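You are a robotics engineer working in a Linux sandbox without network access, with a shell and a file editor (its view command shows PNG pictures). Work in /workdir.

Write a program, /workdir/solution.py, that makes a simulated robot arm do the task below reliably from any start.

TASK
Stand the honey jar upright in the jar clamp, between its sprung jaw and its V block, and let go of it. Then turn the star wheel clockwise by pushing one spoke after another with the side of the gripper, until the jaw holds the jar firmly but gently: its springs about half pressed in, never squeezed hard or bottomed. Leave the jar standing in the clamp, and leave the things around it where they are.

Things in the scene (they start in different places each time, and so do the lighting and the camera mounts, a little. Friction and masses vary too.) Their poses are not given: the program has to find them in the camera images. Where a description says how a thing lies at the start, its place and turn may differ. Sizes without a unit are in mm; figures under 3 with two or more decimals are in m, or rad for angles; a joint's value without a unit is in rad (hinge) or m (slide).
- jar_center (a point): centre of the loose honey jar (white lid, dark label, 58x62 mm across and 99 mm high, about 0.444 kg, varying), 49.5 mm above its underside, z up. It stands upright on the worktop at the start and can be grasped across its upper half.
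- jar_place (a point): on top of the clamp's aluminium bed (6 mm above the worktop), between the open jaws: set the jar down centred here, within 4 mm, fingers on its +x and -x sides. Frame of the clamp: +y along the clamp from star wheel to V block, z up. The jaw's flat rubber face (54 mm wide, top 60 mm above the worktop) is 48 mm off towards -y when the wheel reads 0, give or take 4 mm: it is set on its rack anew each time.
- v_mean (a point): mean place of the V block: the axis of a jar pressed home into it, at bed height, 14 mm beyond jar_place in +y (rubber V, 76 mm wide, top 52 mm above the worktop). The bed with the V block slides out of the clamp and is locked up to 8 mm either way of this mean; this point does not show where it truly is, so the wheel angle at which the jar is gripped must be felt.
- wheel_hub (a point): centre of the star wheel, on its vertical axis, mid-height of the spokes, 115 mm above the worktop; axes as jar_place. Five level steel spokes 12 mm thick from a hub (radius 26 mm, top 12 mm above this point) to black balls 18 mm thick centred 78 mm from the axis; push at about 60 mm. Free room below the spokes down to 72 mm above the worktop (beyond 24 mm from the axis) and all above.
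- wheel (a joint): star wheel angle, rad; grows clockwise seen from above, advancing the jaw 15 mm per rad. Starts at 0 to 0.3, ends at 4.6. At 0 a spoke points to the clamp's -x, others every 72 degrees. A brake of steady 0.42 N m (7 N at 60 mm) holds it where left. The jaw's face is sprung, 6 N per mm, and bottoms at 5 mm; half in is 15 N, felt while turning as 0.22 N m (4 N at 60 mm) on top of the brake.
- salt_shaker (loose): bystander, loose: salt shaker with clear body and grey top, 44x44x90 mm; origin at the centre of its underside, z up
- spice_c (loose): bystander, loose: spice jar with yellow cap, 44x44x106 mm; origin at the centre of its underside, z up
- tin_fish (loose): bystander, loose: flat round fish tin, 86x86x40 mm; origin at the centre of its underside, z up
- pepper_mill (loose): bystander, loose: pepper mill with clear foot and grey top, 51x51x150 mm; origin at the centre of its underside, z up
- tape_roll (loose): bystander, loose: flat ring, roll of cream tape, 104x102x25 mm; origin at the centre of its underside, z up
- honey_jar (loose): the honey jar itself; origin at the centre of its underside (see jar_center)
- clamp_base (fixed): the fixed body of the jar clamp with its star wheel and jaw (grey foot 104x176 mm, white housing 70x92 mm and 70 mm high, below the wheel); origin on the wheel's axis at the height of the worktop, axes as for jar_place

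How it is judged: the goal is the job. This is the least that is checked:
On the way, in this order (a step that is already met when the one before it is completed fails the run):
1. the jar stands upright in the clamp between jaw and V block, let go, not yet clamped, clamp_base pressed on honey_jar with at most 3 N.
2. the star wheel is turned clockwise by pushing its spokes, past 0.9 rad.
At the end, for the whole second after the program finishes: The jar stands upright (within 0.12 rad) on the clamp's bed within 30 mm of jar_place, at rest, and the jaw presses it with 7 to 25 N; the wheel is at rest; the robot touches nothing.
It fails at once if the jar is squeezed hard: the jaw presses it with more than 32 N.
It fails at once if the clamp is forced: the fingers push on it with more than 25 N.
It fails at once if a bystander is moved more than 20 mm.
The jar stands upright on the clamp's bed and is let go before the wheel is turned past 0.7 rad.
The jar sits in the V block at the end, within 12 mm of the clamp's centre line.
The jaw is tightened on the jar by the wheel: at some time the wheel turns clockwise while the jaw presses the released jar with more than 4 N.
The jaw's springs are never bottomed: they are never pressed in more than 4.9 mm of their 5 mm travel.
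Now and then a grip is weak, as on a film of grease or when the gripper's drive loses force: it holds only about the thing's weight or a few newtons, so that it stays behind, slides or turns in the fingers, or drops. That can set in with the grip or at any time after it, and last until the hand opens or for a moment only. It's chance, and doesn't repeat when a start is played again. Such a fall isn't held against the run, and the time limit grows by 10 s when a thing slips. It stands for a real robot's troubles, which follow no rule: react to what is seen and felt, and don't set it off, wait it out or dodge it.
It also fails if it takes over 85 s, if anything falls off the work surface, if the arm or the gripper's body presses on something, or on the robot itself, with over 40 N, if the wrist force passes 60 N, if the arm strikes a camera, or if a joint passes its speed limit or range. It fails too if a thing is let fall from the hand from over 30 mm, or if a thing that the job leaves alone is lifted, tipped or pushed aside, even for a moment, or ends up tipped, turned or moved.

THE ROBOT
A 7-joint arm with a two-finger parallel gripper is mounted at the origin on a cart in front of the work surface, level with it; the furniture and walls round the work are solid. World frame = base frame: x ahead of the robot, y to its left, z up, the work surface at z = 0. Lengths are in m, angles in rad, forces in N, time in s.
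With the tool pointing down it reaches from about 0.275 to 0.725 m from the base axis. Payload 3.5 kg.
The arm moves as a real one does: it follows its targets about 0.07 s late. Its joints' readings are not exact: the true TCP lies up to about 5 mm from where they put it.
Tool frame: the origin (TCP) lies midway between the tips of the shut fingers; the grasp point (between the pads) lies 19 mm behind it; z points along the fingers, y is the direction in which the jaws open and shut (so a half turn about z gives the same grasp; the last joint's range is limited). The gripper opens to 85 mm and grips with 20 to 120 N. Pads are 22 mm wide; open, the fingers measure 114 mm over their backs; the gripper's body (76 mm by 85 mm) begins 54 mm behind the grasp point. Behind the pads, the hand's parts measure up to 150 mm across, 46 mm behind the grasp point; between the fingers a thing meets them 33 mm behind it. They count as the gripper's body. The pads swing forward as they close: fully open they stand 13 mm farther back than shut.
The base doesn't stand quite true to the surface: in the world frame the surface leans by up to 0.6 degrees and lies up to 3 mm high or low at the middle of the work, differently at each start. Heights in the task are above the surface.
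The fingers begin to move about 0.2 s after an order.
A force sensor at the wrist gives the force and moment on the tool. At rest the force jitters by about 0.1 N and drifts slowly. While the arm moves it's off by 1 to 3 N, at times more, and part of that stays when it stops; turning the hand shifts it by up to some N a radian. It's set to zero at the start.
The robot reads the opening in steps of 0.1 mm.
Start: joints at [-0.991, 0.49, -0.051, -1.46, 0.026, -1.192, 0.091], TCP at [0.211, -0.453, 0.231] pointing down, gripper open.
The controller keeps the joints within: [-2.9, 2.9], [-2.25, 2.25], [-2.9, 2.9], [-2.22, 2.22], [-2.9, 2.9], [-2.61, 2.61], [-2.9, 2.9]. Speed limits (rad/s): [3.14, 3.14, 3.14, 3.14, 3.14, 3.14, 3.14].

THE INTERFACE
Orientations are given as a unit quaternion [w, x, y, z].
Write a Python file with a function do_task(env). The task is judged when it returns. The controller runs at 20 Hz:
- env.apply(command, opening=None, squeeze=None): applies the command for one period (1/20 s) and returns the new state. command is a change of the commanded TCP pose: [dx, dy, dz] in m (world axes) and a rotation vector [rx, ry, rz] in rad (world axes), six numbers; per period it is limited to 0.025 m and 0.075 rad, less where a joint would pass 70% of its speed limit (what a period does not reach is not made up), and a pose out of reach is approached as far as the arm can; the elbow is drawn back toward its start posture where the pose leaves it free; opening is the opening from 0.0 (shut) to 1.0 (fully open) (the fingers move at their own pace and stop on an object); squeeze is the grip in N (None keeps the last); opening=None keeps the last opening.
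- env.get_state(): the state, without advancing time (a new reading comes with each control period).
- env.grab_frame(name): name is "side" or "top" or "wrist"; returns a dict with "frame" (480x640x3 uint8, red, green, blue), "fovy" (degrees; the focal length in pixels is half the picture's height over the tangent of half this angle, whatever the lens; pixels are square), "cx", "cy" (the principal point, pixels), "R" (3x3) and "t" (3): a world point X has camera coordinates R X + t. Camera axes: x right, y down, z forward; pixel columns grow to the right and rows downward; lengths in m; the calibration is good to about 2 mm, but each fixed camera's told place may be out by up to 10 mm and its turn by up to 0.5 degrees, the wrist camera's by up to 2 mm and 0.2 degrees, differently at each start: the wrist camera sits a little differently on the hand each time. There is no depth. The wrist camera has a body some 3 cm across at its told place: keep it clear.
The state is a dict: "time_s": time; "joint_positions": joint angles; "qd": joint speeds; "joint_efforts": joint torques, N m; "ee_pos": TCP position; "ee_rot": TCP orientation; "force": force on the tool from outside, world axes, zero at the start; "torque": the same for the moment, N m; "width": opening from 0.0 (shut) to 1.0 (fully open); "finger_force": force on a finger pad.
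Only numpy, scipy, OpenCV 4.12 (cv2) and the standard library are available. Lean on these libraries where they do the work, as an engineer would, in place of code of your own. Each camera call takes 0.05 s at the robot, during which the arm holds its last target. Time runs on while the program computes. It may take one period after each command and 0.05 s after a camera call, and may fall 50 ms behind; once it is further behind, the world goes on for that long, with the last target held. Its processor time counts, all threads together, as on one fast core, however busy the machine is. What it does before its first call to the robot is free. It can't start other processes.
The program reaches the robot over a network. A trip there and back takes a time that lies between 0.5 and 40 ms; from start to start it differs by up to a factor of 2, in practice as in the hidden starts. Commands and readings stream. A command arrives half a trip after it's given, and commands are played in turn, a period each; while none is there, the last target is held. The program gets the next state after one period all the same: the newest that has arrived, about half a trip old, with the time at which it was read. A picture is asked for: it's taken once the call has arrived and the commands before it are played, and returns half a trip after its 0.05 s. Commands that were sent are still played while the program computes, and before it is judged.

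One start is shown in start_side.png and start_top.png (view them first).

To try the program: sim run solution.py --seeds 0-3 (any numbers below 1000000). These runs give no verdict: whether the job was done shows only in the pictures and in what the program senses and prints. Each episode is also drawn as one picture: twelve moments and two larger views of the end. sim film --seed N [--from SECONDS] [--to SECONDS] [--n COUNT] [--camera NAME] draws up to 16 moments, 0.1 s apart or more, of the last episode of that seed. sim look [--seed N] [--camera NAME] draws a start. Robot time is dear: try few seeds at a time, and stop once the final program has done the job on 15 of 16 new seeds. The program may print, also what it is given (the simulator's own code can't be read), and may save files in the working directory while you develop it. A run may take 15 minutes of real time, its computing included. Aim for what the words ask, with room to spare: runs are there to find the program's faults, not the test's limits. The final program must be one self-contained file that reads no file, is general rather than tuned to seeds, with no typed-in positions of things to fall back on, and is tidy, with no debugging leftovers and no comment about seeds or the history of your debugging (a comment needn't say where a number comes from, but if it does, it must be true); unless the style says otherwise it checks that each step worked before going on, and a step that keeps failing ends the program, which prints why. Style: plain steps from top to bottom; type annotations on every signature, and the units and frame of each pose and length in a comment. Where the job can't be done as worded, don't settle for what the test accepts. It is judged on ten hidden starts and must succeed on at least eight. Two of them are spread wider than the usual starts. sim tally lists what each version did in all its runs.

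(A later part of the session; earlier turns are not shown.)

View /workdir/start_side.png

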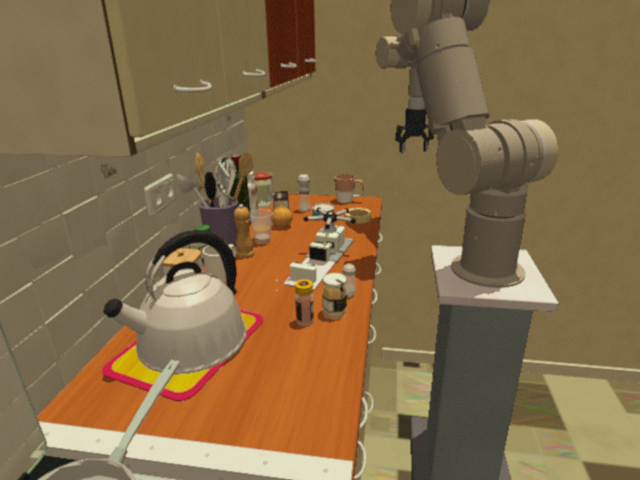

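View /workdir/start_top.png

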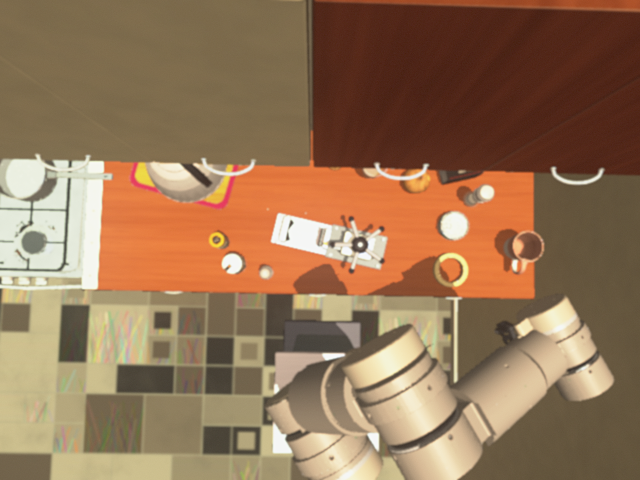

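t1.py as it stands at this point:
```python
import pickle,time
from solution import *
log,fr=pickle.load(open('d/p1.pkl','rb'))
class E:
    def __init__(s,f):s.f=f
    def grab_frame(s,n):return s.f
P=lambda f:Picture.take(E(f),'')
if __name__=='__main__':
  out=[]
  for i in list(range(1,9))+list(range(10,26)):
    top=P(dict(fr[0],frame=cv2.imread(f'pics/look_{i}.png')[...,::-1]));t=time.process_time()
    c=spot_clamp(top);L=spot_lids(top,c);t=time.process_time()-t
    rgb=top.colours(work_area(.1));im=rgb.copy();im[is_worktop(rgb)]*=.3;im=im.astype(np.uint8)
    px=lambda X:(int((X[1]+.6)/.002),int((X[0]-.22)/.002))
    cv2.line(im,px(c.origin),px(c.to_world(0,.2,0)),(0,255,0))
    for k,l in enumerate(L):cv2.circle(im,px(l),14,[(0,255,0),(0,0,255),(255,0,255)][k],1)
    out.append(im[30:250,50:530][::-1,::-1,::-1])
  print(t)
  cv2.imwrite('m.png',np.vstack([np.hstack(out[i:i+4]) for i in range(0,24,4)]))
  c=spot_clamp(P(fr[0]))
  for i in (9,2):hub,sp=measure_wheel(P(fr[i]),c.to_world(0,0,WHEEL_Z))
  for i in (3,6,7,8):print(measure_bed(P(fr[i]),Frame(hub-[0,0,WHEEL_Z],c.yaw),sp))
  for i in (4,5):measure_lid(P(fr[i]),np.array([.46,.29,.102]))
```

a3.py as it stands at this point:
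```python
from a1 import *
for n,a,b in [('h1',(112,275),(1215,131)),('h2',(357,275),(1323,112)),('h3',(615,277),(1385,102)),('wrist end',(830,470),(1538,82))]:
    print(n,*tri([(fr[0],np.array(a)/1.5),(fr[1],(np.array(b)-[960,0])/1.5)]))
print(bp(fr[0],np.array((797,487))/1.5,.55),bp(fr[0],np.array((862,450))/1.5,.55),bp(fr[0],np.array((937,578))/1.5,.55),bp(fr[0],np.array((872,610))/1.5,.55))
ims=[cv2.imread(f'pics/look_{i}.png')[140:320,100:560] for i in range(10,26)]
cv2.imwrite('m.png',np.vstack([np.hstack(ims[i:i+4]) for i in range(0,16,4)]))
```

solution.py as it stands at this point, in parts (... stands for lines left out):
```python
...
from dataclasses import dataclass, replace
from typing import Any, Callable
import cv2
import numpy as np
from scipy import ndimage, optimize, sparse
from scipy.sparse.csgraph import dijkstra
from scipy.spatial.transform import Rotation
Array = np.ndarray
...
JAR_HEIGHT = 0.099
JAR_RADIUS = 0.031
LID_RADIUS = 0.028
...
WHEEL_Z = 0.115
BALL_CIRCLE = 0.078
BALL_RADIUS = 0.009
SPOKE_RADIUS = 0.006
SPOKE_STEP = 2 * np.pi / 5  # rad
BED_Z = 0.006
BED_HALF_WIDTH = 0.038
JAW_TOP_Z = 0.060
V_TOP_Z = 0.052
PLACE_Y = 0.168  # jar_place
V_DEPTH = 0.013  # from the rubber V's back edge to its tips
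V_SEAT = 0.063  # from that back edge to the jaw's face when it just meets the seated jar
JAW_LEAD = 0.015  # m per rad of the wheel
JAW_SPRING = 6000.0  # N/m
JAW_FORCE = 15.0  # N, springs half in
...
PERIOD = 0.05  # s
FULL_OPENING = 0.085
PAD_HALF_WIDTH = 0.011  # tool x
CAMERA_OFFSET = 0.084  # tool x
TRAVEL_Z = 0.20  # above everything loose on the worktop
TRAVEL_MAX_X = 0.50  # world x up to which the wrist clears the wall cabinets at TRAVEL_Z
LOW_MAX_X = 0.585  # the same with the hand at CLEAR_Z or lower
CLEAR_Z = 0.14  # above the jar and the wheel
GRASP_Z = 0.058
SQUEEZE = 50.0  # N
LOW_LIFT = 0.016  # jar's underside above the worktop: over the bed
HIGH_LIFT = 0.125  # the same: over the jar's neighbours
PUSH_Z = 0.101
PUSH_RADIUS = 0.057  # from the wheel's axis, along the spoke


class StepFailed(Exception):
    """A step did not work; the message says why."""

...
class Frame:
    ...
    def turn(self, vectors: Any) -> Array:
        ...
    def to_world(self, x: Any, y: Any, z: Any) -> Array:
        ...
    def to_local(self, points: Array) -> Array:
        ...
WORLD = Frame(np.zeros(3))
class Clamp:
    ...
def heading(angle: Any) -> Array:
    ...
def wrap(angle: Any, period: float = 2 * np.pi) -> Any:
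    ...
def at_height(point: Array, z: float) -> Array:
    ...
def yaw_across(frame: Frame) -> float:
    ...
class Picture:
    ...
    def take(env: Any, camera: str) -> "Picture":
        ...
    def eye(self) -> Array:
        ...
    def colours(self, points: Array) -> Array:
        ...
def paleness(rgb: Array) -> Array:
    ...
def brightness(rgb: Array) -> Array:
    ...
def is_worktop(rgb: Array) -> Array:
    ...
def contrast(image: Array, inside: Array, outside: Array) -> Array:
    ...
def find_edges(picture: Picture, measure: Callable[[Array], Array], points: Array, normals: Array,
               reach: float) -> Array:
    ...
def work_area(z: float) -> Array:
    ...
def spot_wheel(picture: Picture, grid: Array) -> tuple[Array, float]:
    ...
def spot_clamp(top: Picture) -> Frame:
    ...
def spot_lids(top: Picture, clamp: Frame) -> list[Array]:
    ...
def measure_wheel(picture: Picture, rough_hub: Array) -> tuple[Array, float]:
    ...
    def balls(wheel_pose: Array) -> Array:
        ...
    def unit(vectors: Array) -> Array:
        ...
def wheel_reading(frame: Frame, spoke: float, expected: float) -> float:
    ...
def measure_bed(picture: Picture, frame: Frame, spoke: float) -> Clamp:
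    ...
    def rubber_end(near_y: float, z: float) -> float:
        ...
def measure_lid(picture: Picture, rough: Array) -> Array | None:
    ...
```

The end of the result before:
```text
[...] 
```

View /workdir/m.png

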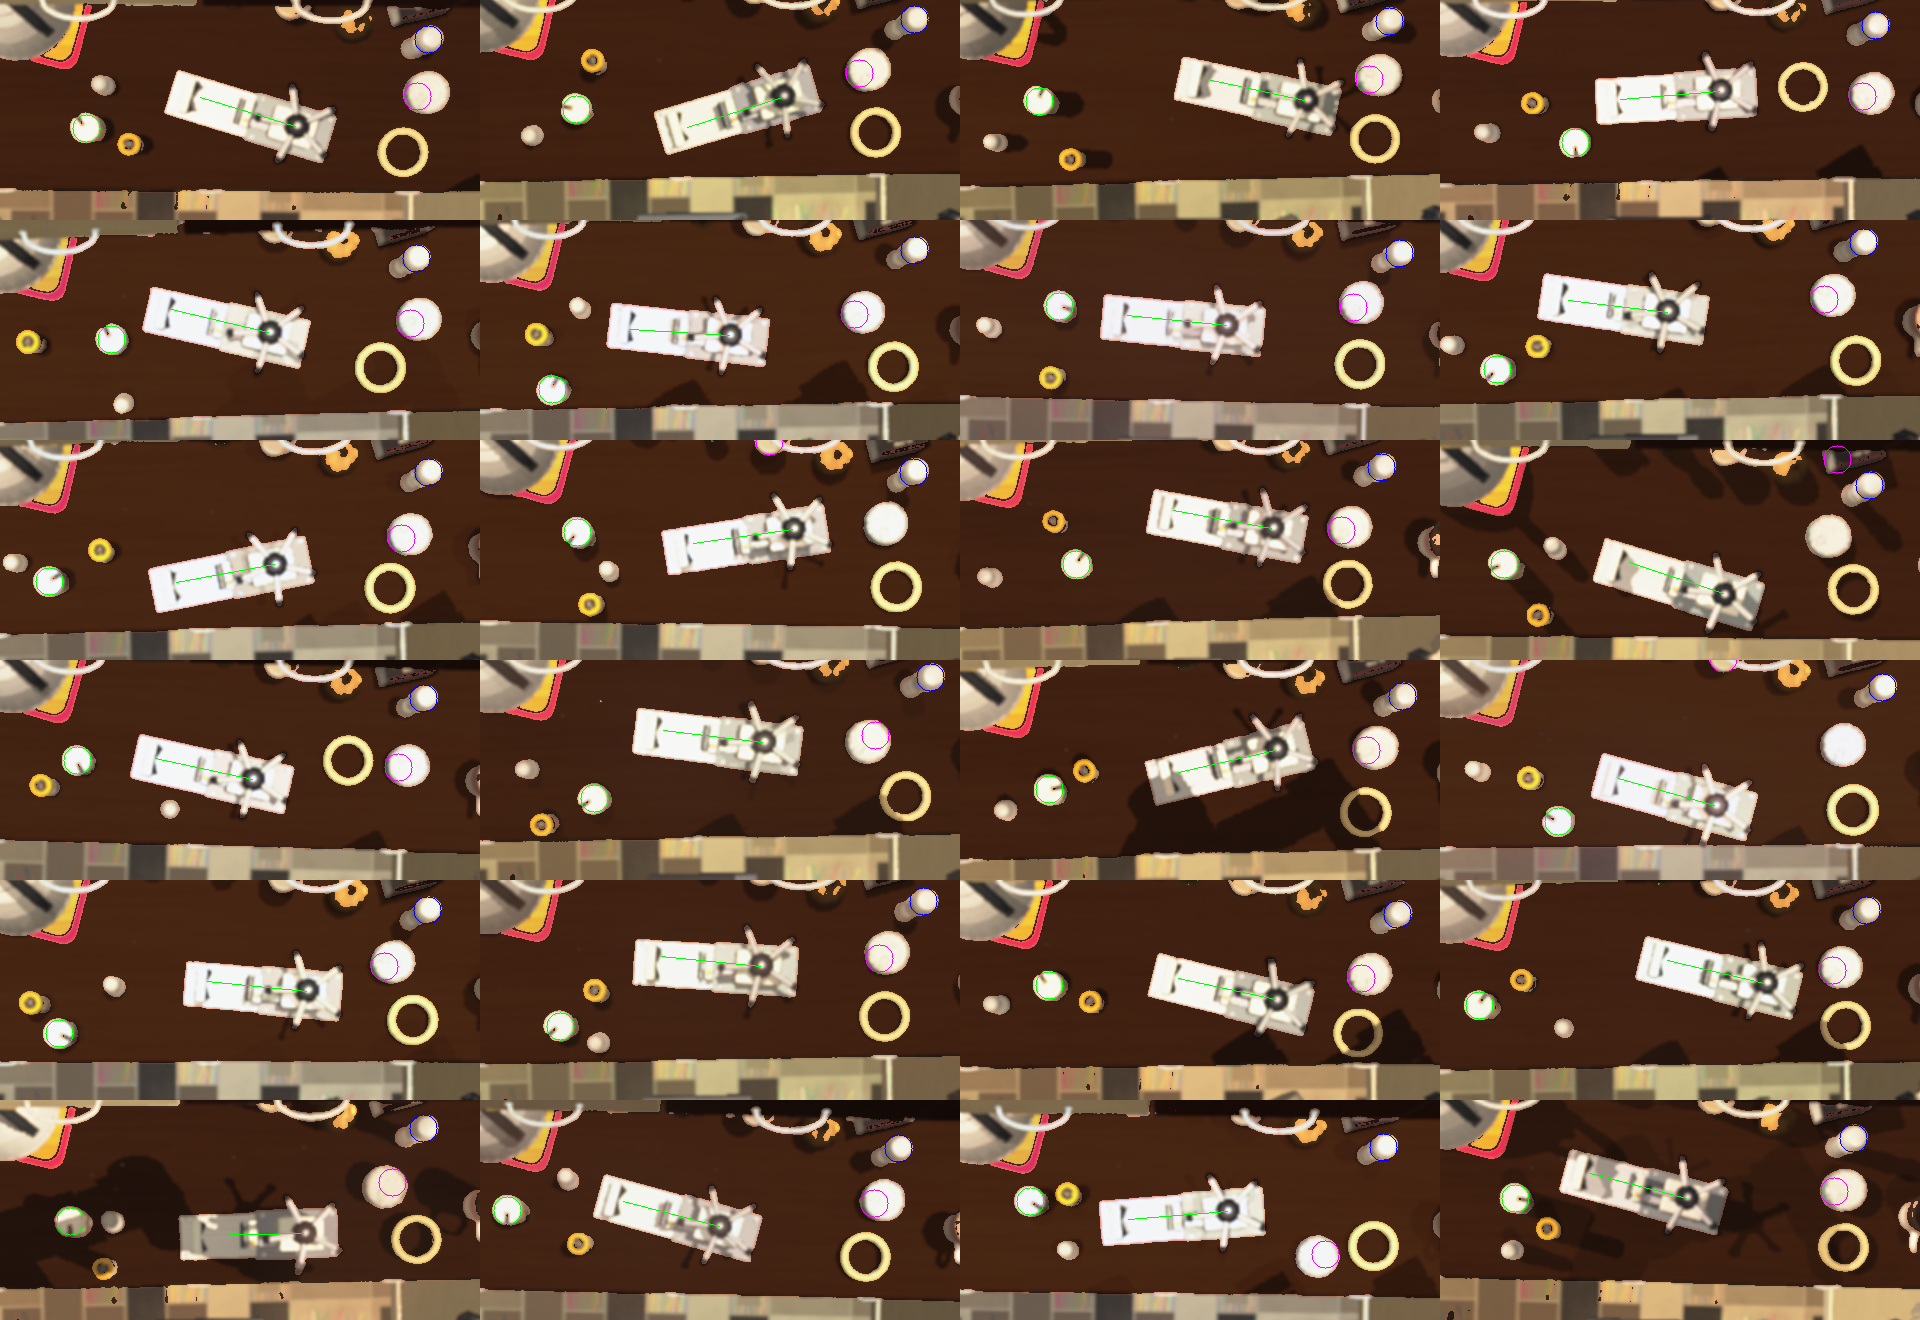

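```bash
cd /workdir; cat >> solution.py <<'E'


# ---------------------------------------------------------------------------------------- moving


class Arm:
    """The arm with its hand pointing down. A pose is [x, y, z, yaw] of the TCP; m and rad, world."""

    def __init__(self, env: Any) -> None:
        self.env = env
        self.states = [env.get_state()]
        self.target_position, self.target_rotation = self.position(), self.rotation()

    def position(self) -> Array:
        """Measured TCP position; m, world."""
        return np.array(self.states[-1]["ee_pos"])

    def rotation(self) -> Rotation:
        """Measured TCP orientation, world."""
        return Rotation.from_quat(np.roll(self.states[-1]["ee_rot"], -1))

    def pose(self) -> Array:
        """The commanded pose."""
        tool_x = self.target_rotation.apply([1, 0, 0])
        return np.append(self.target_position, np.arctan2(tool_x[1], tool_x[0]))

    def reading(self, key: str, count: int = 1) -> Any:
        """The mean of the latest readings of one entry of the state."""
        return np.mean([state[key] for state in self.states[-count:]], axis=0)

    def step(self, pose: Array, opening: float | None = None) -> None:
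        """Command a nearby pose for one period."""
        rotation = Rotation.from_euler("xz", [np.pi, pose[3]])
        change = np.append(pose[:3] - self.target_position, (rotation * self.target_rotation.inv()).as_rotvec())
        self.states.append(self.env.apply(change, opening, SQUEEZE))
        self.target_position, self.target_rotation = pose[:3].copy(), rotation

    def wait(self, seconds: float) -> None:
        for _ in range(round(seconds / PERIOD)):
            self.step(self.pose())

    def set_fingers(self, gap: float) -> None:
        """Order the fingers to a gap (m), without waiting for them."""
        self.step(self.pose(), min(gap / FULL_OPENING, 1.0))

    def move(self, poses: Any, speed: float = 0.3, stop: Callable[[], bool] | None = None) -> bool:
        """Go smoothly to a pose or along several at speed (m/s). False if stop() cut the move short."""
        path = np.vstack([self.pose(), poses])
        turn_speed, ramp_steps = min(1.0, 8 * speed), 7  # rad/s, periods
        lengths = np.linalg.norm(np.diff(path, axis=0) / [speed, speed, speed, turn_speed], axis=1)
        times = np.append(0, np.cumsum(lengths + 1e-9))
        pace = np.convolve(np.ones(int(times[-1] / PERIOD) + 1), np.hanning(ramp_steps + 2)[1:-1])
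        for time in times[-1] * np.cumsum(pace) / pace.sum():
            self.step(np.array([np.interp(time, times, column) for column in path.T]))
            if stop is not None and stop():
                return False
        return True

    def move_z(self, z: float, speed: float = 0.2, stop: Callable[[], bool] | None = None) -> bool:
        """Go straight up or down to a height (m, world)."""
        x, y, _, yaw = self.pose()
        return self.move([x, y, z, yaw], speed, stop)

    def descend(self, z: float, speed: float) -> bool:
        """Go down to a height (m, world); on touching something, go back up and return False."""
        start, free = self.pose(), self.reading("force", 3)
        if self.move_z(z, speed, lambda: np.linalg.norm(self.reading("force") - free) > 6):
            return True
        self.step(np.append(self.position() + [0, 0, 0.002], start[3]))
        self.move(start, 0.1)
        return False

    def look(self, over: Array, z: float, yaw: float) -> Picture:
        """A wrist picture with the camera as nearly above a point as is safe and the TCP at z; m, world."""
        position = at_height(over - CAMERA_OFFSET * heading(yaw), z)
        position[0] = min(position[0], LOW_MAX_X if z < CLEAR_Z + 0.015 else TRAVEL_MAX_X)
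        self.move(np.append(position, yaw))
        self.wait(0.35)
        # At rest and free of load the arm is at its target: drop any error in the running sum of commands.
        self.target_position, self.target_rotation = self.position(), self.rotation()
        return Picture.take(self.env, "wrist")


# ------------------------------------------------------------------------------ planning the carry

CELL = 0.005  # m
YAW_CELL = np.pi / 12  # rad


class CarryMap:
    """Free room on the worktop for the jar and the hand, on a grid along the clamp's axes."""

    def __init__(self, top: Picture, clamp: Clamp, jar_in_picture: Array) -> None:
        """jar_in_picture is where the jar stood when the top picture was taken; m, world."""
        self.clamp = clamp
        # m, clamp frame; the cell (50, 40) lies midway between the jaw and the V's tips.
        gap_middle = (clamp.jaw_y + clamp.v_back_y - V_DEPTH) / 2
        self.x, self.y = np.meshgrid(CELL * np.arange(-50, 51), gap_middle + CELL * np.arange(-40, 111), indexing="ij")
E
python3 - <<'E'
s=open('/workdir/solution.py').read()
s=s[:s.index('class CarryMap')]
s+='''def box_distance(points: Array, half_width: float, y_from: float, y_to: float) -> Array:
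    """Level distance of points from a box on the clamp's centre line; m, clamp frame."""
    x, y = points[..., 0], points[..., 1]
    return np.hypot(x - np.clip(x, -half_width, half_width), y - np.clip(y, y_from, y_to))


class Surroundings:
    """Level distances to what stands on the worktop. All points and distances: m, world."""

    def __init__(self, top: Picture, clamp: Clamp, jar: Array) -> None:
        self.clamp = clamp
        self.grid = work_area(0.06)
        bare = ndimage.binary_opening(is_worktop(top.colours(self.grid)), iterations=2)
        labels, _ = ndimage.label(bare)
        outline = cv2.findNonZero((labels == np.bincount(labels[bare]).argmax()).astype(np.uint8))
        worktop = cv2.fillConvexPoly(np.zeros(bare.shape, np.uint8), cv2.convexHull(outline), 1) > 0
        local = clamp.frame.to_local(self.grid)
        known = ((np.linalg.norm((self.grid - jar)[..., :2], axis=-1) < JAR_RADIUS + 0.012)
                 | (box_distance(local, BED_HALF_WIDTH, 0, clamp.v_back_y + 0.035) < 0.008)
                 | (self.to_clamp(self.grid) < 0.006))
        things = ndimage.binary_opening(worktop & ~bare & ~known, iterations=3)
        # The jar's slim neighbours are lower than the wrist camera; anything bulkier may be taller.
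        labels, _ = ndimage.label(things)
        bulky = things & (np.bincount(labels.ravel())[labels] * 0.002 ** 2 > 0.004)
        self.to_things, self.to_bulky, self.to_edge = (
            0.002 * ndimage.distance_transform_edt(free) for free in (~things, ~bulky, worktop))

    def read(self, distances: Array, points: Array) -> Array:
        """One of the distance maps at the given points."""
        cells = np.moveaxis((points - self.grid[0, 0])[..., :2] / 0.002, -1, 0)
        return ndimage.map_coordinates(distances, cells, order=1, mode="nearest")

    def to_clamp(self, points: Array) -> Array:
        """Distance to the clamp's wheel, foot, jaw and V block."""
        local, v_back = self.clamp.frame.to_local(points), self.clamp.v_back_y
        return np.minimum.reduce([np.hypot(local[..., 0], local[..., 1]) - BALL_CIRCLE - BALL_RADIUS,
                                  box_distance(local, 0.052, -0.088, 0.092),
                                  box_distance(local, 0.030, 0, self.clamp.jaw_y),
                                  box_distance(local, 0.030, v_back - V_DEPTH, v_back),
                                  box_distance(local, BED_HALF_WIDTH, v_back - 0.005, v_back + 0.035)])

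    def room(self, points: Array, yaws: Array, finger_reach: float) -> Array:
        """Least room (..., yaws) round the jar and a hand whose fingers reach that far along tool y."""
        def free(places: Array) -> Array:
            return np.minimum(self.read(self.to_things, places) - 0.004, self.to_clamp(places))

        jar = np.minimum(free(points) - JAR_RADIUS, self.read(self.to_edge, points) - 0.025)
        rooms = []
        for yaw in yaws:
            finger = (finger_reach - 0.018) * heading(yaw + np.pi / 2)
            camera = self.read(self.to_bulky, points + CAMERA_OFFSET * heading(yaw)) - 0.02
            room = np.minimum.reduce([jar, camera, free(points + finger) - 0.018, free(points - finger) - 0.018])
            wrist_angle = np.arctan2(points[..., 1], points[..., 0]) - yaw
            rooms.append(np.where(np.abs(wrist_angle) < 2.65, room, -1.0))
        return np.stack(rooms, axis=-1)


def plan_carry(around: Surroundings, jar: Array) -> tuple[Array, float]:
    """The jar's way to its place: rows [x, y, hand yaw] (m and rad, world), and the lift (m).

    Where there is room the jar goes just above the worktop and into the clamp from the side, so that
    it cannot fall far or onto anything. Otherwise it goes over the top.
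    """
    clamp = around.clamp
    place = np.append(clamp.frame.to_world(0, PLACE_Y, 0)[:2], yaw_across(clamp.frame))
    turns = np.arange(-3, 11)
    yaws = place[2] + YAW_CELL * turns
    grasp_room = np.minimum(around.room(jar[None], yaws, 0.068)[0], 0.015)
    if np.linalg.norm(jar[:2] - place[:2]) < 0.02:
        return np.array([[*jar[:2], place[2]], place]), LOW_LIFT

    # A grid of poses along the clamp's axes, with its zero midway between the jaw and the V's tips.
    gap = Frame(clamp.frame.to_world(0, (clamp.jaw_y + clamp.v_back_y - V_DEPTH) / 2, 0), clamp.frame.yaw)
    jar_cell = np.round(gap.to_local(jar)[:2] / CELL).astype(int)
    xs, ys = (np.arange(min(cell, 0) - spare, max(cell, 0) + spare + 1) for cell, spare in zip(jar_cell, (30, 12)))
    points = gap.to_world(CELL * xs[:, None], CELL * ys, 0)
    room = around.room(points, yaws, 0.060)
    room[(points[..., 0] > LOW_MAX_X) | (np.abs(np.linalg.norm(points, axis=-1) - 0.5) > 0.2)] = -1
    toll = np.where(room > 0.003, 1 + (0.02 / np.maximum(room, 0.003)) ** 2, np.inf).ravel()

    nodes = np.arange(room.size).reshape(room.shape)
    links = [(nodes[1:], nodes[:-1], 1.0), (nodes[:, 1:], nodes[:, :-1], 1.0), (nodes[..., 1:], nodes[..., :-1], 3.0),
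             (nodes[1:, 1:], nodes[:-1, :-1], 1.41), (nodes[1:, :-1], nodes[:-1, 1:], 1.41)]
    tails, heads = (np.concatenate([link[end].ravel() for link in links]) for end in (0, 1))
    costs = np.concatenate([length * (toll[a] + toll[b]).ravel() / 2 for a, b, length in links])
    passable = np.isfinite(costs)
    graph = sparse.csr_matrix((costs[passable], (tails[passable], heads[passable])), (room.size, room.size))
    totals, onward = dijkstra(graph, False, nodes[-xs[0], -ys[0], -turns[0]], return_predecessors=True)

    starts = nodes[jar_cell[0] - xs[0], jar_cell[1] - ys[0]]
    node = starts[np.argmin(totals[starts] - 20000 * grasp_room)]
    if not np.isfinite(totals[node]):
        return np.array([[*jar[:2], yaws[np.argmax(grasp_room - 0.0002 * np.abs(turns))]], place]), HIGH_LIFT
    route = []
    while node >= 0:
        i, j, k = np.unravel_index(node, room.shape)
        route.append([*points[i, j, :2], yaws[k]])
        node = onward[node]
    smooth = ndimage.gaussian_filter1d(np.array(route), 1.5, axis=0, mode="nearest")
    return np.vstack([[*jar[:2], route[0][2]], smooth[1:-1], place]), LOW_LIFT


# ----------------------------------------------------------------------------------------- steps


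def look_at_bed(arm: Arm, frame: Frame, y: float) -> Picture:
    """A wrist picture from above the clamp's centre line at y (m, clamp frame)."""
    return arm.look(frame.to_world(0, y, 0), frame.origin[2] + CLEAR_Z, yaw_across(frame))


def find_clamp(arm: Arm, rough: Frame) -> Clamp:
    """Measure the wheel and then the bed with the wrist camera, from another spot if need be."""
    for shift in (0.0, -0.012, 0.012):  # m, along the clamp
        try:
            picture = arm.look(rough.to_world(0, shift - 0.07, 0), TRAVEL_Z, yaw_across(rough))
            hub, spoke = measure_wheel(picture, rough.to_world(0, 0, WHEEL_Z))
            frame = Frame(hub - [0, 0, WHEEL_Z], rough.yaw)
            return measure_bed(look_at_bed(arm, frame, 0.10 + shift), frame, spoke)
        except StepFailed as failure:
            print(f"Looking again: {failure}.")
    raise StepFailed("the clamp could not be measured")


def find_jar(arm: Arm, top: Picture, rough: Frame, clamp: Clamp) -> tuple[Array, Surroundings]:
    """The centre of the jar's lid (m, world), and the things round it."""
    yaw = yaw_across(WORLD)
    for candidate in spot_lids(top, rough):
        x, y, _, _ = arm.pose()
        arm.move([min(x, TRAVEL_MAX_X), y, TRAVEL_Z, yaw])
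        lid = measure_lid(arm.look(candidate + 0.025 * heading(yaw), TRAVEL_Z - 0.03, yaw),
                          at_height(candidate, clamp.frame.origin[2] + JAR_HEIGHT))
        if lid is not None:
            # Both cameras have now seen the hub and the lid, which shows how far the top one is out.
            error = at_height(lid - candidate + clamp.frame.origin - rough.origin, 0.0) / 2
            return lid, Surroundings(replace(top, t=top.t - top.R @ error), clamp, lid)
    raise StepFailed("no upright honey jar is to be seen")


def carry_jar(arm: Arm, around: Surroundings, lid: Array) -> None:
    """Grasp the jar, take it towards its place, set it down and let go: early, if the grip gives way."""
    route, lift = plan_carry(around, lid)
    print("DBG route", len(route), lift, route[0].round(3))
    worktop_z = around.clamp.frame.origin[2]  # m, world, as are the other heights
    grasp_z, carry_z = lid[2] - JAR_HEIGHT + GRASP_Z, worktop_z + GRASP_Z + lift
    arm.set_fingers(FULL_OPENING)
    arm.move(np.insert(route[0], 2, worktop_z + JAR_HEIGHT + 0.02))
    if not arm.descend(grasp_z, 0.07):
        print("The fingers met something on the way down to the jar.")
        return
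    arm.set_fingers(0.0)
    arm.wait(0.25)
    empty = arm.reading("force", 3)
    arm.wait(0.6)
    width = FULL_OPENING * arm.reading("width")
    print("DBG width", width, arm.reading("finger_force"))

    def load(count: int) -> Array:
        """The force from the jar on the hand; N, world."""
        return arm.reading("force", count) - empty

    def in_trouble() -> bool:
        return load(3)[2] > -1.8 or np.hypot(*load(2)[:2]) > 5

    if abs(width - 2 * JAR_RADIUS) < 0.012:
        arm.move_z(carry_z, 0.08)
        arm.wait(0.2)
        print("DBG weight", load(3))
        if in_trouble() or not arm.move(np.insert(route, 2, carry_z, axis=1), 0.08, in_trouble):
            print("The jar slipped or caught on something: setting it down to grasp it anew.")
        if not in_trouble():
            arm.move_z(worktop_z + BED_Z + GRASP_Z + 0.005, 0.06, in_trouble)
        arm.move_z(worktop_z + GRASP_Z - 0.006, 0.008, lambda: load(2)[2] > 0)
    else:
        print("The fingers did not close on the jar.")
    arm.set_fingers(2 * JAR_RADIUS + 0.016)
    arm.wait(0.7)


def place_jar(arm: Arm, around: Surroundings, lid: Array) -> None:
    """Carry the jar until it is seen standing free at its place in the clamp."""
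    frame = around.clamp.frame
    for _ in range(5):
        carry_jar(arm, around, lid)
        left_at, yaw = arm.position(), arm.pose()[3]
        arm.move_z(frame.origin[2] + CLEAR_Z)
        on_bed = box_distance(frame.to_local(left_at), BED_HALF_WIDTH, 0, around.clamp.v_back_y) == 0
        lid = measure_lid(arm.look(left_at + 0.03 * heading(yaw), frame.origin[2] + CLEAR_Z, yaw),
                          at_height(left_at, frame.origin[2] + JAR_HEIGHT + BED_Z * on_bed))
        if lid is None:
            raise StepFailed("the jar does not stand upright where it was let go")
        print("DBG placed", (frame.to_local(lid) * 1000).round(1), (frame.to_local(left_at) * 1000).round(1))
        if np.linalg.norm(frame.to_local(lid)[:2] - [0, PLACE_Y]) < 0.004:
            return
    raise StepFailed("the jar could not be stood at its place in the clamp")


def push_pose(frame: Frame, spoke: float, z: float) -> Array:
    """The pose (m and rad, world) that lays the shut fingers' side against a spoke.

    spoke is its angle (rad) clockwise from the clamp's -x, z the TCP's height (m, clamp frame).
    """
    yaw = yaw_across(frame) - spoke
    offset = PUSH_RADIUS * heading(yaw - np.pi / 2) + (SPOKE_RADIUS + PAD_HALF_WIDTH) * heading(yaw)
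    return np.append(frame.origin + at_height(offset, z), yaw)


def wheel_torque(arm: Arm, frame: Frame, count: int) -> float:
    """The moment (N m) on the hand about the wheel's axis, positive against a clockwise push."""
    return float(np.mean([state["torque"][2] + np.cross(state["ee_pos"] - frame.origin, state["force"])[2]
                          for state in arm.states[-count:]]))


def tighten(arm: Arm, clamp: Clamp) -> None:
    frame = clamp.frame
    seat = clamp.wheel + (clamp.v_back_y - V_SEAT - clamp.jaw_y) / JAW_LEAD
    print("DBG seat", seat)
    wheel = clamp.wheel
    arm.set_fingers(0.0)
    n = int(np.ceil((seat - 0.6 - wheel) / 1.2))
    for goal in [*np.linspace(wheel, seat - 0.6, n + 1)[1:], seat + 0.45]:
        last = goal > seat
        back = SPOKE_STEP * round(((wheel + goal) / 2 - frame.yaw + 0.15) / SPOKE_STEP)
        angle = wheel - 0.14
        arm.move(push_pose(frame, angle - back, CLEAR_Z))
        arm.descend(frame.origin[2] + PUSH_Z, 0.06)
        arm.wait(0.45)
        tare = wheel_torque(arm, frame, 6)
        hist = []
        while angle < goal:
            angle += PERIOD * (0.25 if angle < wheel + 0.06 else 0.15 if last else 0.5)
            arm.step(push_pose(frame, angle - back, PUSH_Z))
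            torque = wheel_torque(arm, frame, 2) - tare
            arm.states[-1]["dbg"] = (angle, wheel_torque(arm, frame, 1) - tare)
            if angle > wheel + 0.1:
                hist.append(torque)
            if torque > 0.75 or (last and len(hist) > 15 and torque > np.median(hist[:30]) + 0.18):
                break
        arm.move(push_pose(frame, angle - 0.1 - back, PUSH_Z), 0.06)
        arm.move_z(frame.origin[2] + CLEAR_Z)
        wheel = angle
    hub, spoke = measure_wheel(arm.look(frame.to_world(0, -0.07, 0), TRAVEL_Z, yaw_across(frame)), frame.to_world(0, 0, WHEEL_Z))
    print("DBG wheel", wheel, wheel_reading(frame, spoke, wheel))
    look_at_bed(arm, frame, 0.10)
    measure_lid(look_at_bed(arm, frame, 0.14), frame.to_world(0, PLACE_Y + 0.014, JAR_HEIGHT + BED_Z))


def do_task(env: Any) -> None:
    """Do the whole job, or print why it was given up."""
    arm = Arm(env)
    try:
        top = Picture.take(env, "top")
        rough = spot_clamp(top)
        clamp = find_clamp(arm, rough)
        print("DBG", clamp)
        env.clamp = clamp
        lid, around = find_jar(arm, top, rough, clamp)
        place_jar(arm, around, lid)
        tighten(arm, clamp)
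    except StepFailed as failure:
        print(f"Stopped: {failure}.")
'''
open('/workdir/solution.py','w').write(s)
E
cat > mk.sh <<'E'
#!/bin/bash
# builds dev.py = solution + logging wrapper
cat solution.py > dev.py
cat >> dev.py <<'X'

_do=do_task
class _Env:
    def __init__(s,e): s.e=e;s.log=[];s.fr=[];s.clamp=None
    def get_state(s): return s.e.get_state()
    def apply(s,c,o=None,q=None):
        r=dict(s.e.apply(c,o,q));r['o']=o;s.log.append(r);return r
    def grab_frame(s,n):
        f=s.e.grab_frame(n);s.fr.append(dict(f,name=n,k=len(s.log)));return f
_fc=find_clamp
def find_clamp(arm,*a):
    c=_fc(arm,*a);arm.env.clamp=c;return c
def do_task(env):
    import pickle
    e=_Env(env)
    try:_do(e)
    finally:
        c=e.clamp;fn='d/r_%d.pkl'%(e.fr[0]['fovy']*1e5%1e5);print('log',fn)
        pickle.dump((e.log,e.fr,c and (c.frame.origin,c.frame.yaw,c.wheel,c.jaw_y,c.v_back_y)),open(fn,'wb'))
X
E
chmod +x mk.sh
cat > t2.py <<'E'
from t1 import *
out=[]
for i in list(range(1,9))+list(range(10,26)):
    top=P(dict(fr[0],frame=cv2.imread(f'pics/look_{i}.png')[...,::-1]))
    c=spot_clamp(top);L=spot_lids(top,c);t=time.process_time()
    A=Surroundings(top,Clamp(c,.15,.122,.215),L[0]);r,l=plan_carry(A,L[0]);t=time.process_time()-t
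    im=top.colours(A.grid);im[A.to_things==0]*=[.3,.3,1];im[A.to_bulky==0]=[0,0,255];im[A.to_edge==0]*=.3;im=im.astype(np.uint8)
    px=lambda X:(int((X[1]+.6)/.002),int((X[0]-.22)/.002))
    for p in list(r[::8])+[r[-1]]:
        h=heading(p[2]+np.pi/2)[:2]*.06;cv2.line(im,px(p[:2]-h),px(p[:2]+h),(0,0,0));cv2.circle(im,px(p),15,(0,255,0) if l<.05 else (255,0,255))
    out.append(im[30:250,130:590][::-1,::-1,::-1]);print(len(r),l,round(t,2))
cv2.imwrite('m.png',np.vstack([np.hstack(out[i:i+4]) for i in range(0,24,4)]))
E
python3 t2.py | grep -v DBG | tr '\n' ';'
```

View /workdir/m.png

```text
94 0.016 0.12;73 0.016 0.15;92 0.016 0.15;50 0.016 0.1;53 0.016 0.1;56 0.016 0.1;64 0.016 0.09;69 0.016 0.1;91 0.016 0.12;95 0.016 0.14;63 0.016 0.16;2 0.125 0.13;2 0.125 0.12;54 0.016 0.11;90 0.016 0.1;43 0.016 0.12;84 0.016 0.11;2 0.125 0.16;97 0.016 0.14;112 0.016 0.22;93 0.016 0.15;92 0.016 0.16;107 0.016 0.14;2 0.125 0.14;
```

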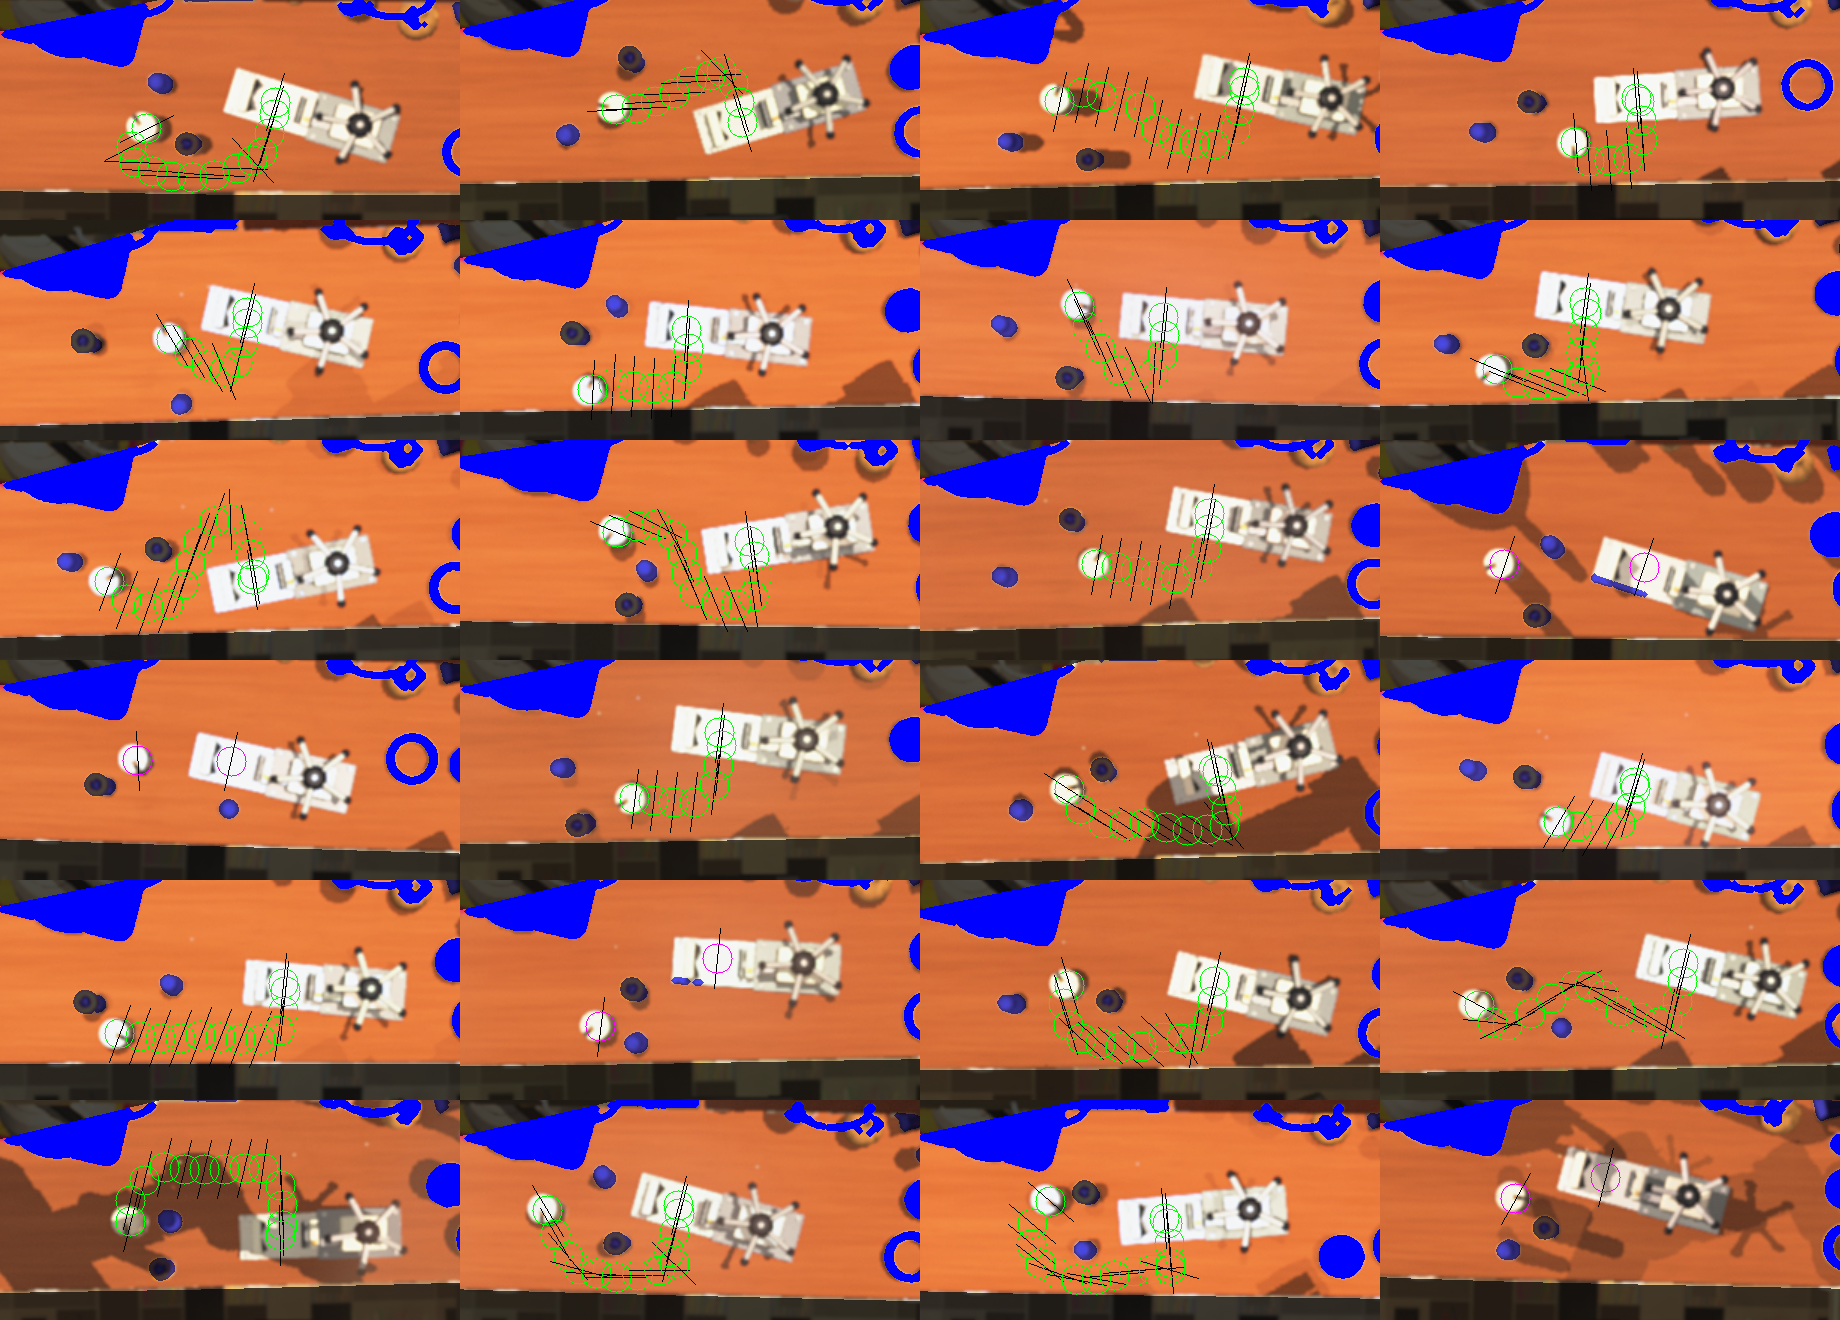

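```bash
cd /workdir; python3 - <<'E'
s=open('solution.py').read()
s=s.replace("things = ndimage.binary_opening(worktop & ~bare & ~known, iterations=3)","things = ndimage.binary_opening(ndimage.binary_fill_holes(worktop & ~bare & ~known), iterations=5)")
s=s.replace("| (self.to_clamp(self.grid) < 0.006))","| (self.to_wheel(self.grid) < 0.006))")
a=s.index('    def to_clamp');b=s.index('# ------',a)
s=s[:a]+'''    def to_wheel(self, points: Array) -> Array:
        """Distance to the star wheel and the foot under it."""
        local = self.clamp.frame.to_local(points)
        return np.minimum(np.hypot(local[..., 0], local[..., 1]) - BALL_CIRCLE - BALL_RADIUS,
                          box_distance(local, 0.052, -0.088, 0.092))

    def to_obstacles(self, points: Array) -> Array:
        """Distance (lifts, ...) to what is in the way at each of the LIFTS."""
        local, v_back = self.clamp.frame.to_local(points), self.clamp.v_back_y
        high = self.to_wheel(points)
        middle = np.minimum(high, self.read(self.to_things, points) - 0.004)
        low = np.minimum.reduce([middle, box_distance(local, 0.030, 0, self.clamp.jaw_y),
                                 box_distance(local, 0.030, v_back - V_DEPTH, v_back),
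                                 box_distance(local, BED_HALF_WIDTH, v_back - 0.005, v_back + 0.035)])
        return np.stack([low, middle, high])

    def room(self, points: Array, yaws: Array, finger_reach: float) -> Array:
        """Least room (lifts, ..., yaws) round the jar and a hand whose fingers reach that far along tool y."""
        jar = np.minimum(self.to_obstacles(points) - JAR_RADIUS, self.read(self.to_edge, points) - 0.025)
        rooms = []
        for yaw in yaws:
            finger = (finger_reach - 0.018) * heading(yaw + np.pi / 2)
            fingers = np.minimum(self.to_obstacles(points + finger), self.to_obstacles(points - finger)) - 0.018
            camera = self.read(self.to_bulky, points + CAMERA_OFFSET * heading(yaw)) - 0.02
            rooms.append(np.minimum(np.minimum(jar, fingers), camera))
        return np.stack(rooms, axis=-1)


def plan_carry(around: Surroundings, jar: Array) -> Array:
    """The jar's way to its place, as rows [x, y, lift, hand yaw]; m and rad, world.

    Wherever there is room it goes just above the worktop and into the clamp from the side, so that
    it cannot fall far or onto anything. It is lifted over what it cannot get round.
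    """
    clamp = around.clamp
    place = np.array([*clamp.frame.to_world(0, PLACE_Y, 0)[:2], LIFTS[0], yaw_across(clamp.frame)])
    if np.linalg.norm(jar[:2] - place[:2]) < 0.02:
        return np.array([[*jar[:2], *place[2:]], place])

    # A grid of poses along the clamp's axes, with its zero midway between the jaw and the V's tips.
    gap = Frame(clamp.frame.to_world(0, (clamp.jaw_y + clamp.v_back_y - V_DEPTH) / 2, 0), clamp.frame.yaw)
    jar_cell = np.round(gap.to_local(jar)[:2] / CELL).astype(int)
    xs, ys = (np.arange(min(cell, 0) - spare, max(cell, 0) + spare + 1) for cell, spare in zip(jar_cell, (26, 12)))
    turns = np.arange(-3, 11)
    points, yaws = gap.to_world(CELL * xs[:, None], CELL * ys, 0), place[3] + YAW_CELL * turns

    # Each pose takes its cheapest lift. Height, lack of room and the arm's limits all cost.
    tolls = (0.02 / np.maximum(around.room(points, yaws, 0.060), 0.0005)) ** 2 + LIFT_TOLLS[:, None, None, None]
    lifts, toll = LIFTS[tolls.argmin(axis=0)], tolls.min(axis=0)
    toll[(points[..., 0] > LOW_MAX_X) | (np.abs(np.linalg.norm(points, axis=-1) - 0.5) > 0.2)] += 1e4
    toll[np.abs(np.arctan2(points[..., 1], points[..., 0])[..., None] - yaws) > MAX_WRIST_TURN] += 1e4

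    nodes = np.arange(toll.size).reshape(toll.shape)
    links = [(nodes[1:], nodes[:-1], 1.0), (nodes[:, 1:], nodes[:, :-1], 1.0), (nodes[..., 1:], nodes[..., :-1], 4.0),
             (nodes[1:, 1:], nodes[:-1, :-1], 1.41), (nodes[1:, :-1], nodes[:-1, 1:], 1.41)]
    tails, heads = (np.concatenate([link[end].ravel() for link in links]) for end in (0, 1))
    costs = np.concatenate([length * (toll.flat[a] + toll.flat[b]).ravel() / 2 for a, b, length in links])
    graph = sparse.csr_matrix((costs, (tails, heads)), (toll.size, toll.size))
    totals, onward = dijkstra(graph, False, nodes[-xs[0], -ys[0], -turns[0]], return_predecessors=True)

    # The yaw of the grasp must also leave room for the open fingers.
    starts = nodes[jar_cell[0] - xs[0], jar_cell[1] - ys[0]]
    grasp_room = np.minimum(around.room(jar[None], yaws, 0.068)[0, 0], 0.012)
    node, route = starts[np.argmin(totals[starts] - 30000 * grasp_room)], []
    while node >= 0:
        i, j, k = np.unravel_index(node, toll.shape)
        route.append([*points[i, j, :2], lifts[i, j, k], yaws[k]])
        node = onward[node]
    return smooth_route(np.array([[*jar[:2], *route[0][2:]], *route[1:-1], place]))


def smooth_route(route: Array) -> Array:
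    """Round a route's corners, and let it rise once and sink once, vertically; rows as in plan_carry."""
    smooth = route.copy()
    smooth[1:-1] = ndimage.gaussian_filter1d(route, 1.5, axis=0, mode="nearest")[1:-1]
    lifts = ndimage.maximum_filter1d(route[:, 2], 7)
    lifts = np.minimum(np.maximum.accumulate(lifts), np.maximum.accumulate(lifts[::-1])[::-1])
    legs = np.stack([smooth[:-1], smooth[1:]], axis=1)
    legs[..., 2] = np.maximum(lifts[:-1], lifts[1:])[:, None]
    return legs.reshape(-1, 4)


'''+s[b:]
s=s.replace('''LOW_LIFT = 0.016  # jar's underside above the worktop: over the bed
HIGH_LIFT = 0.125  # the same: over the jar's neighbours
''','')
s=s.replace('''YAW_CELL = np.pi / 12  # rad
''','''YAW_CELL = np.pi / 12  # rad
MAX_WRIST_TURN = 2.6  # rad, hand yaw against the arm's own heading
LIFTS = np.array([0.016, 0.072, 0.122])  # m, jar above the worktop: over the bed, the jaws, its neighbours
LIFT_TOLLS = np.array([1.0, 20.0, 50.0])
''')
s=s.replace('''    route, lift = plan_carry(around, lid)
    print("DBG route", len(route), lift, route[0].round(3))''','''    route = plan_carry(around, lid)
    print("DBG route", len(route) // 2, route[:, 2].max(), route[0].round(3))''')
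s=s.replace("    grasp_z, carry_z = lid[2] - JAR_HEIGHT + GRASP_Z, worktop_z + GRASP_Z + lift\n","    route[:, 2] += worktop_z + GRASP_Z\n")
s=s.replace("arm.move(np.insert(route[0], 2, worktop_z + JAR_HEIGHT + 0.02))","arm.move([*lid[:2], lid[2] + 0.02, route[0, 3]])")
s=s.replace("arm.descend(grasp_z, 0.07)","arm.descend(lid[2] - JAR_HEIGHT + GRASP_Z, 0.07)")
s=s.replace("arm.move_z(carry_z, 0.08)","arm.move(route[0], 0.08)").replace("np.insert(route, 2, carry_z, axis=1)","route")
open('solution.py','w').write(s)
t=open('t2.py').read().replace("r,l=plan_carry(A,L[0])","r=plan_carry(A,L[0]);l=r[:,2].max()").replace("p[2]+","p[3]+").replace("l<.05","p[2]<.05").replace("r[::8]","r[::16]")
open('t2.py','w').write(t)
E
python3 t2.py | grep -v DBG | tr '\n' ';'; ./mk.sh; sim run dev.py --seeds 0
```

```text
190 0.016 0.15;138 0.016 0.13;182 0.016 0.19;98 0.016 0.15;100 0.016 0.16;110 0.016 0.18;126 0.016 0.14;138 0.016 0.18;180 0.016 0.13;194 0.016 0.16;124 0.016 0.18;158 0.016 0.19;78 0.072 0.13;106 0.016 0.12;178 0.016 0.16;86 0.016 0.12;182 0.016 0.22;232 0.072 0.14;186 0.016 0.18;220 0.016 0.2;184 0.016 0.18;190 0.016 0.12;212 0.016 0.17;132 0.072 0.13;seed 0: ran (51.43 s, 0.21 s of it while the program computed)
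  peaks (forces smoothed over 0.04 s; joint_speed as a share of its limit): {'wrist_N': 13.23, 'joint_speed': 0.35}
  printed:
    DBG wheel score 0.44
    DBG wheel score 0.62
    DBG wheel fit [ 0.4606 -0.1341  0.1159  0.1164] 0.968
    DBG bed width 0.0763
    DBG Clamp(frame=Frame(origin=array([ 0.46059442, -0.1341374 ,  0.00087474]), yaw=np.float64(-0.2929772689744058)), wheel=np.float64(0.21892615087557452), jaw_y=np.float64(0.12078389226313355), v_back_y=np.float64(0.21909999999999988))
    DBG lid 0.97 [0.457  0.285  0.0999] 0.9569057
    DBG route 94 0.016 [0.457 0.285 0.016 0.492]
    DBG width 0.05536446135831382 53.59420716762543
    DBG weight [-0.22535453 -0.11341458 -4.13967098]
    DBG lid 0.69 [0.5082 0.029  0.1059] 0.95796543
    DBG placed [ -1.5 170.  105. ] [ -1.2 169.   62.3]
    DBG seat 2.57333333333333
    DBG wheel score 0.56
    DBG wheel fit [ 0.4606 -0.1342  0.1159  0.0545] 0.848
    DBG wheel 2.8089261508755548 2.794078954373876
    DBG lid 0.5 [0.5132 0.0461 0.1059] 0.95749444
    log d/r_89198.pkl
seed 0 drawn, picture: /workdir/pics/film_3_0.png
1 run
```

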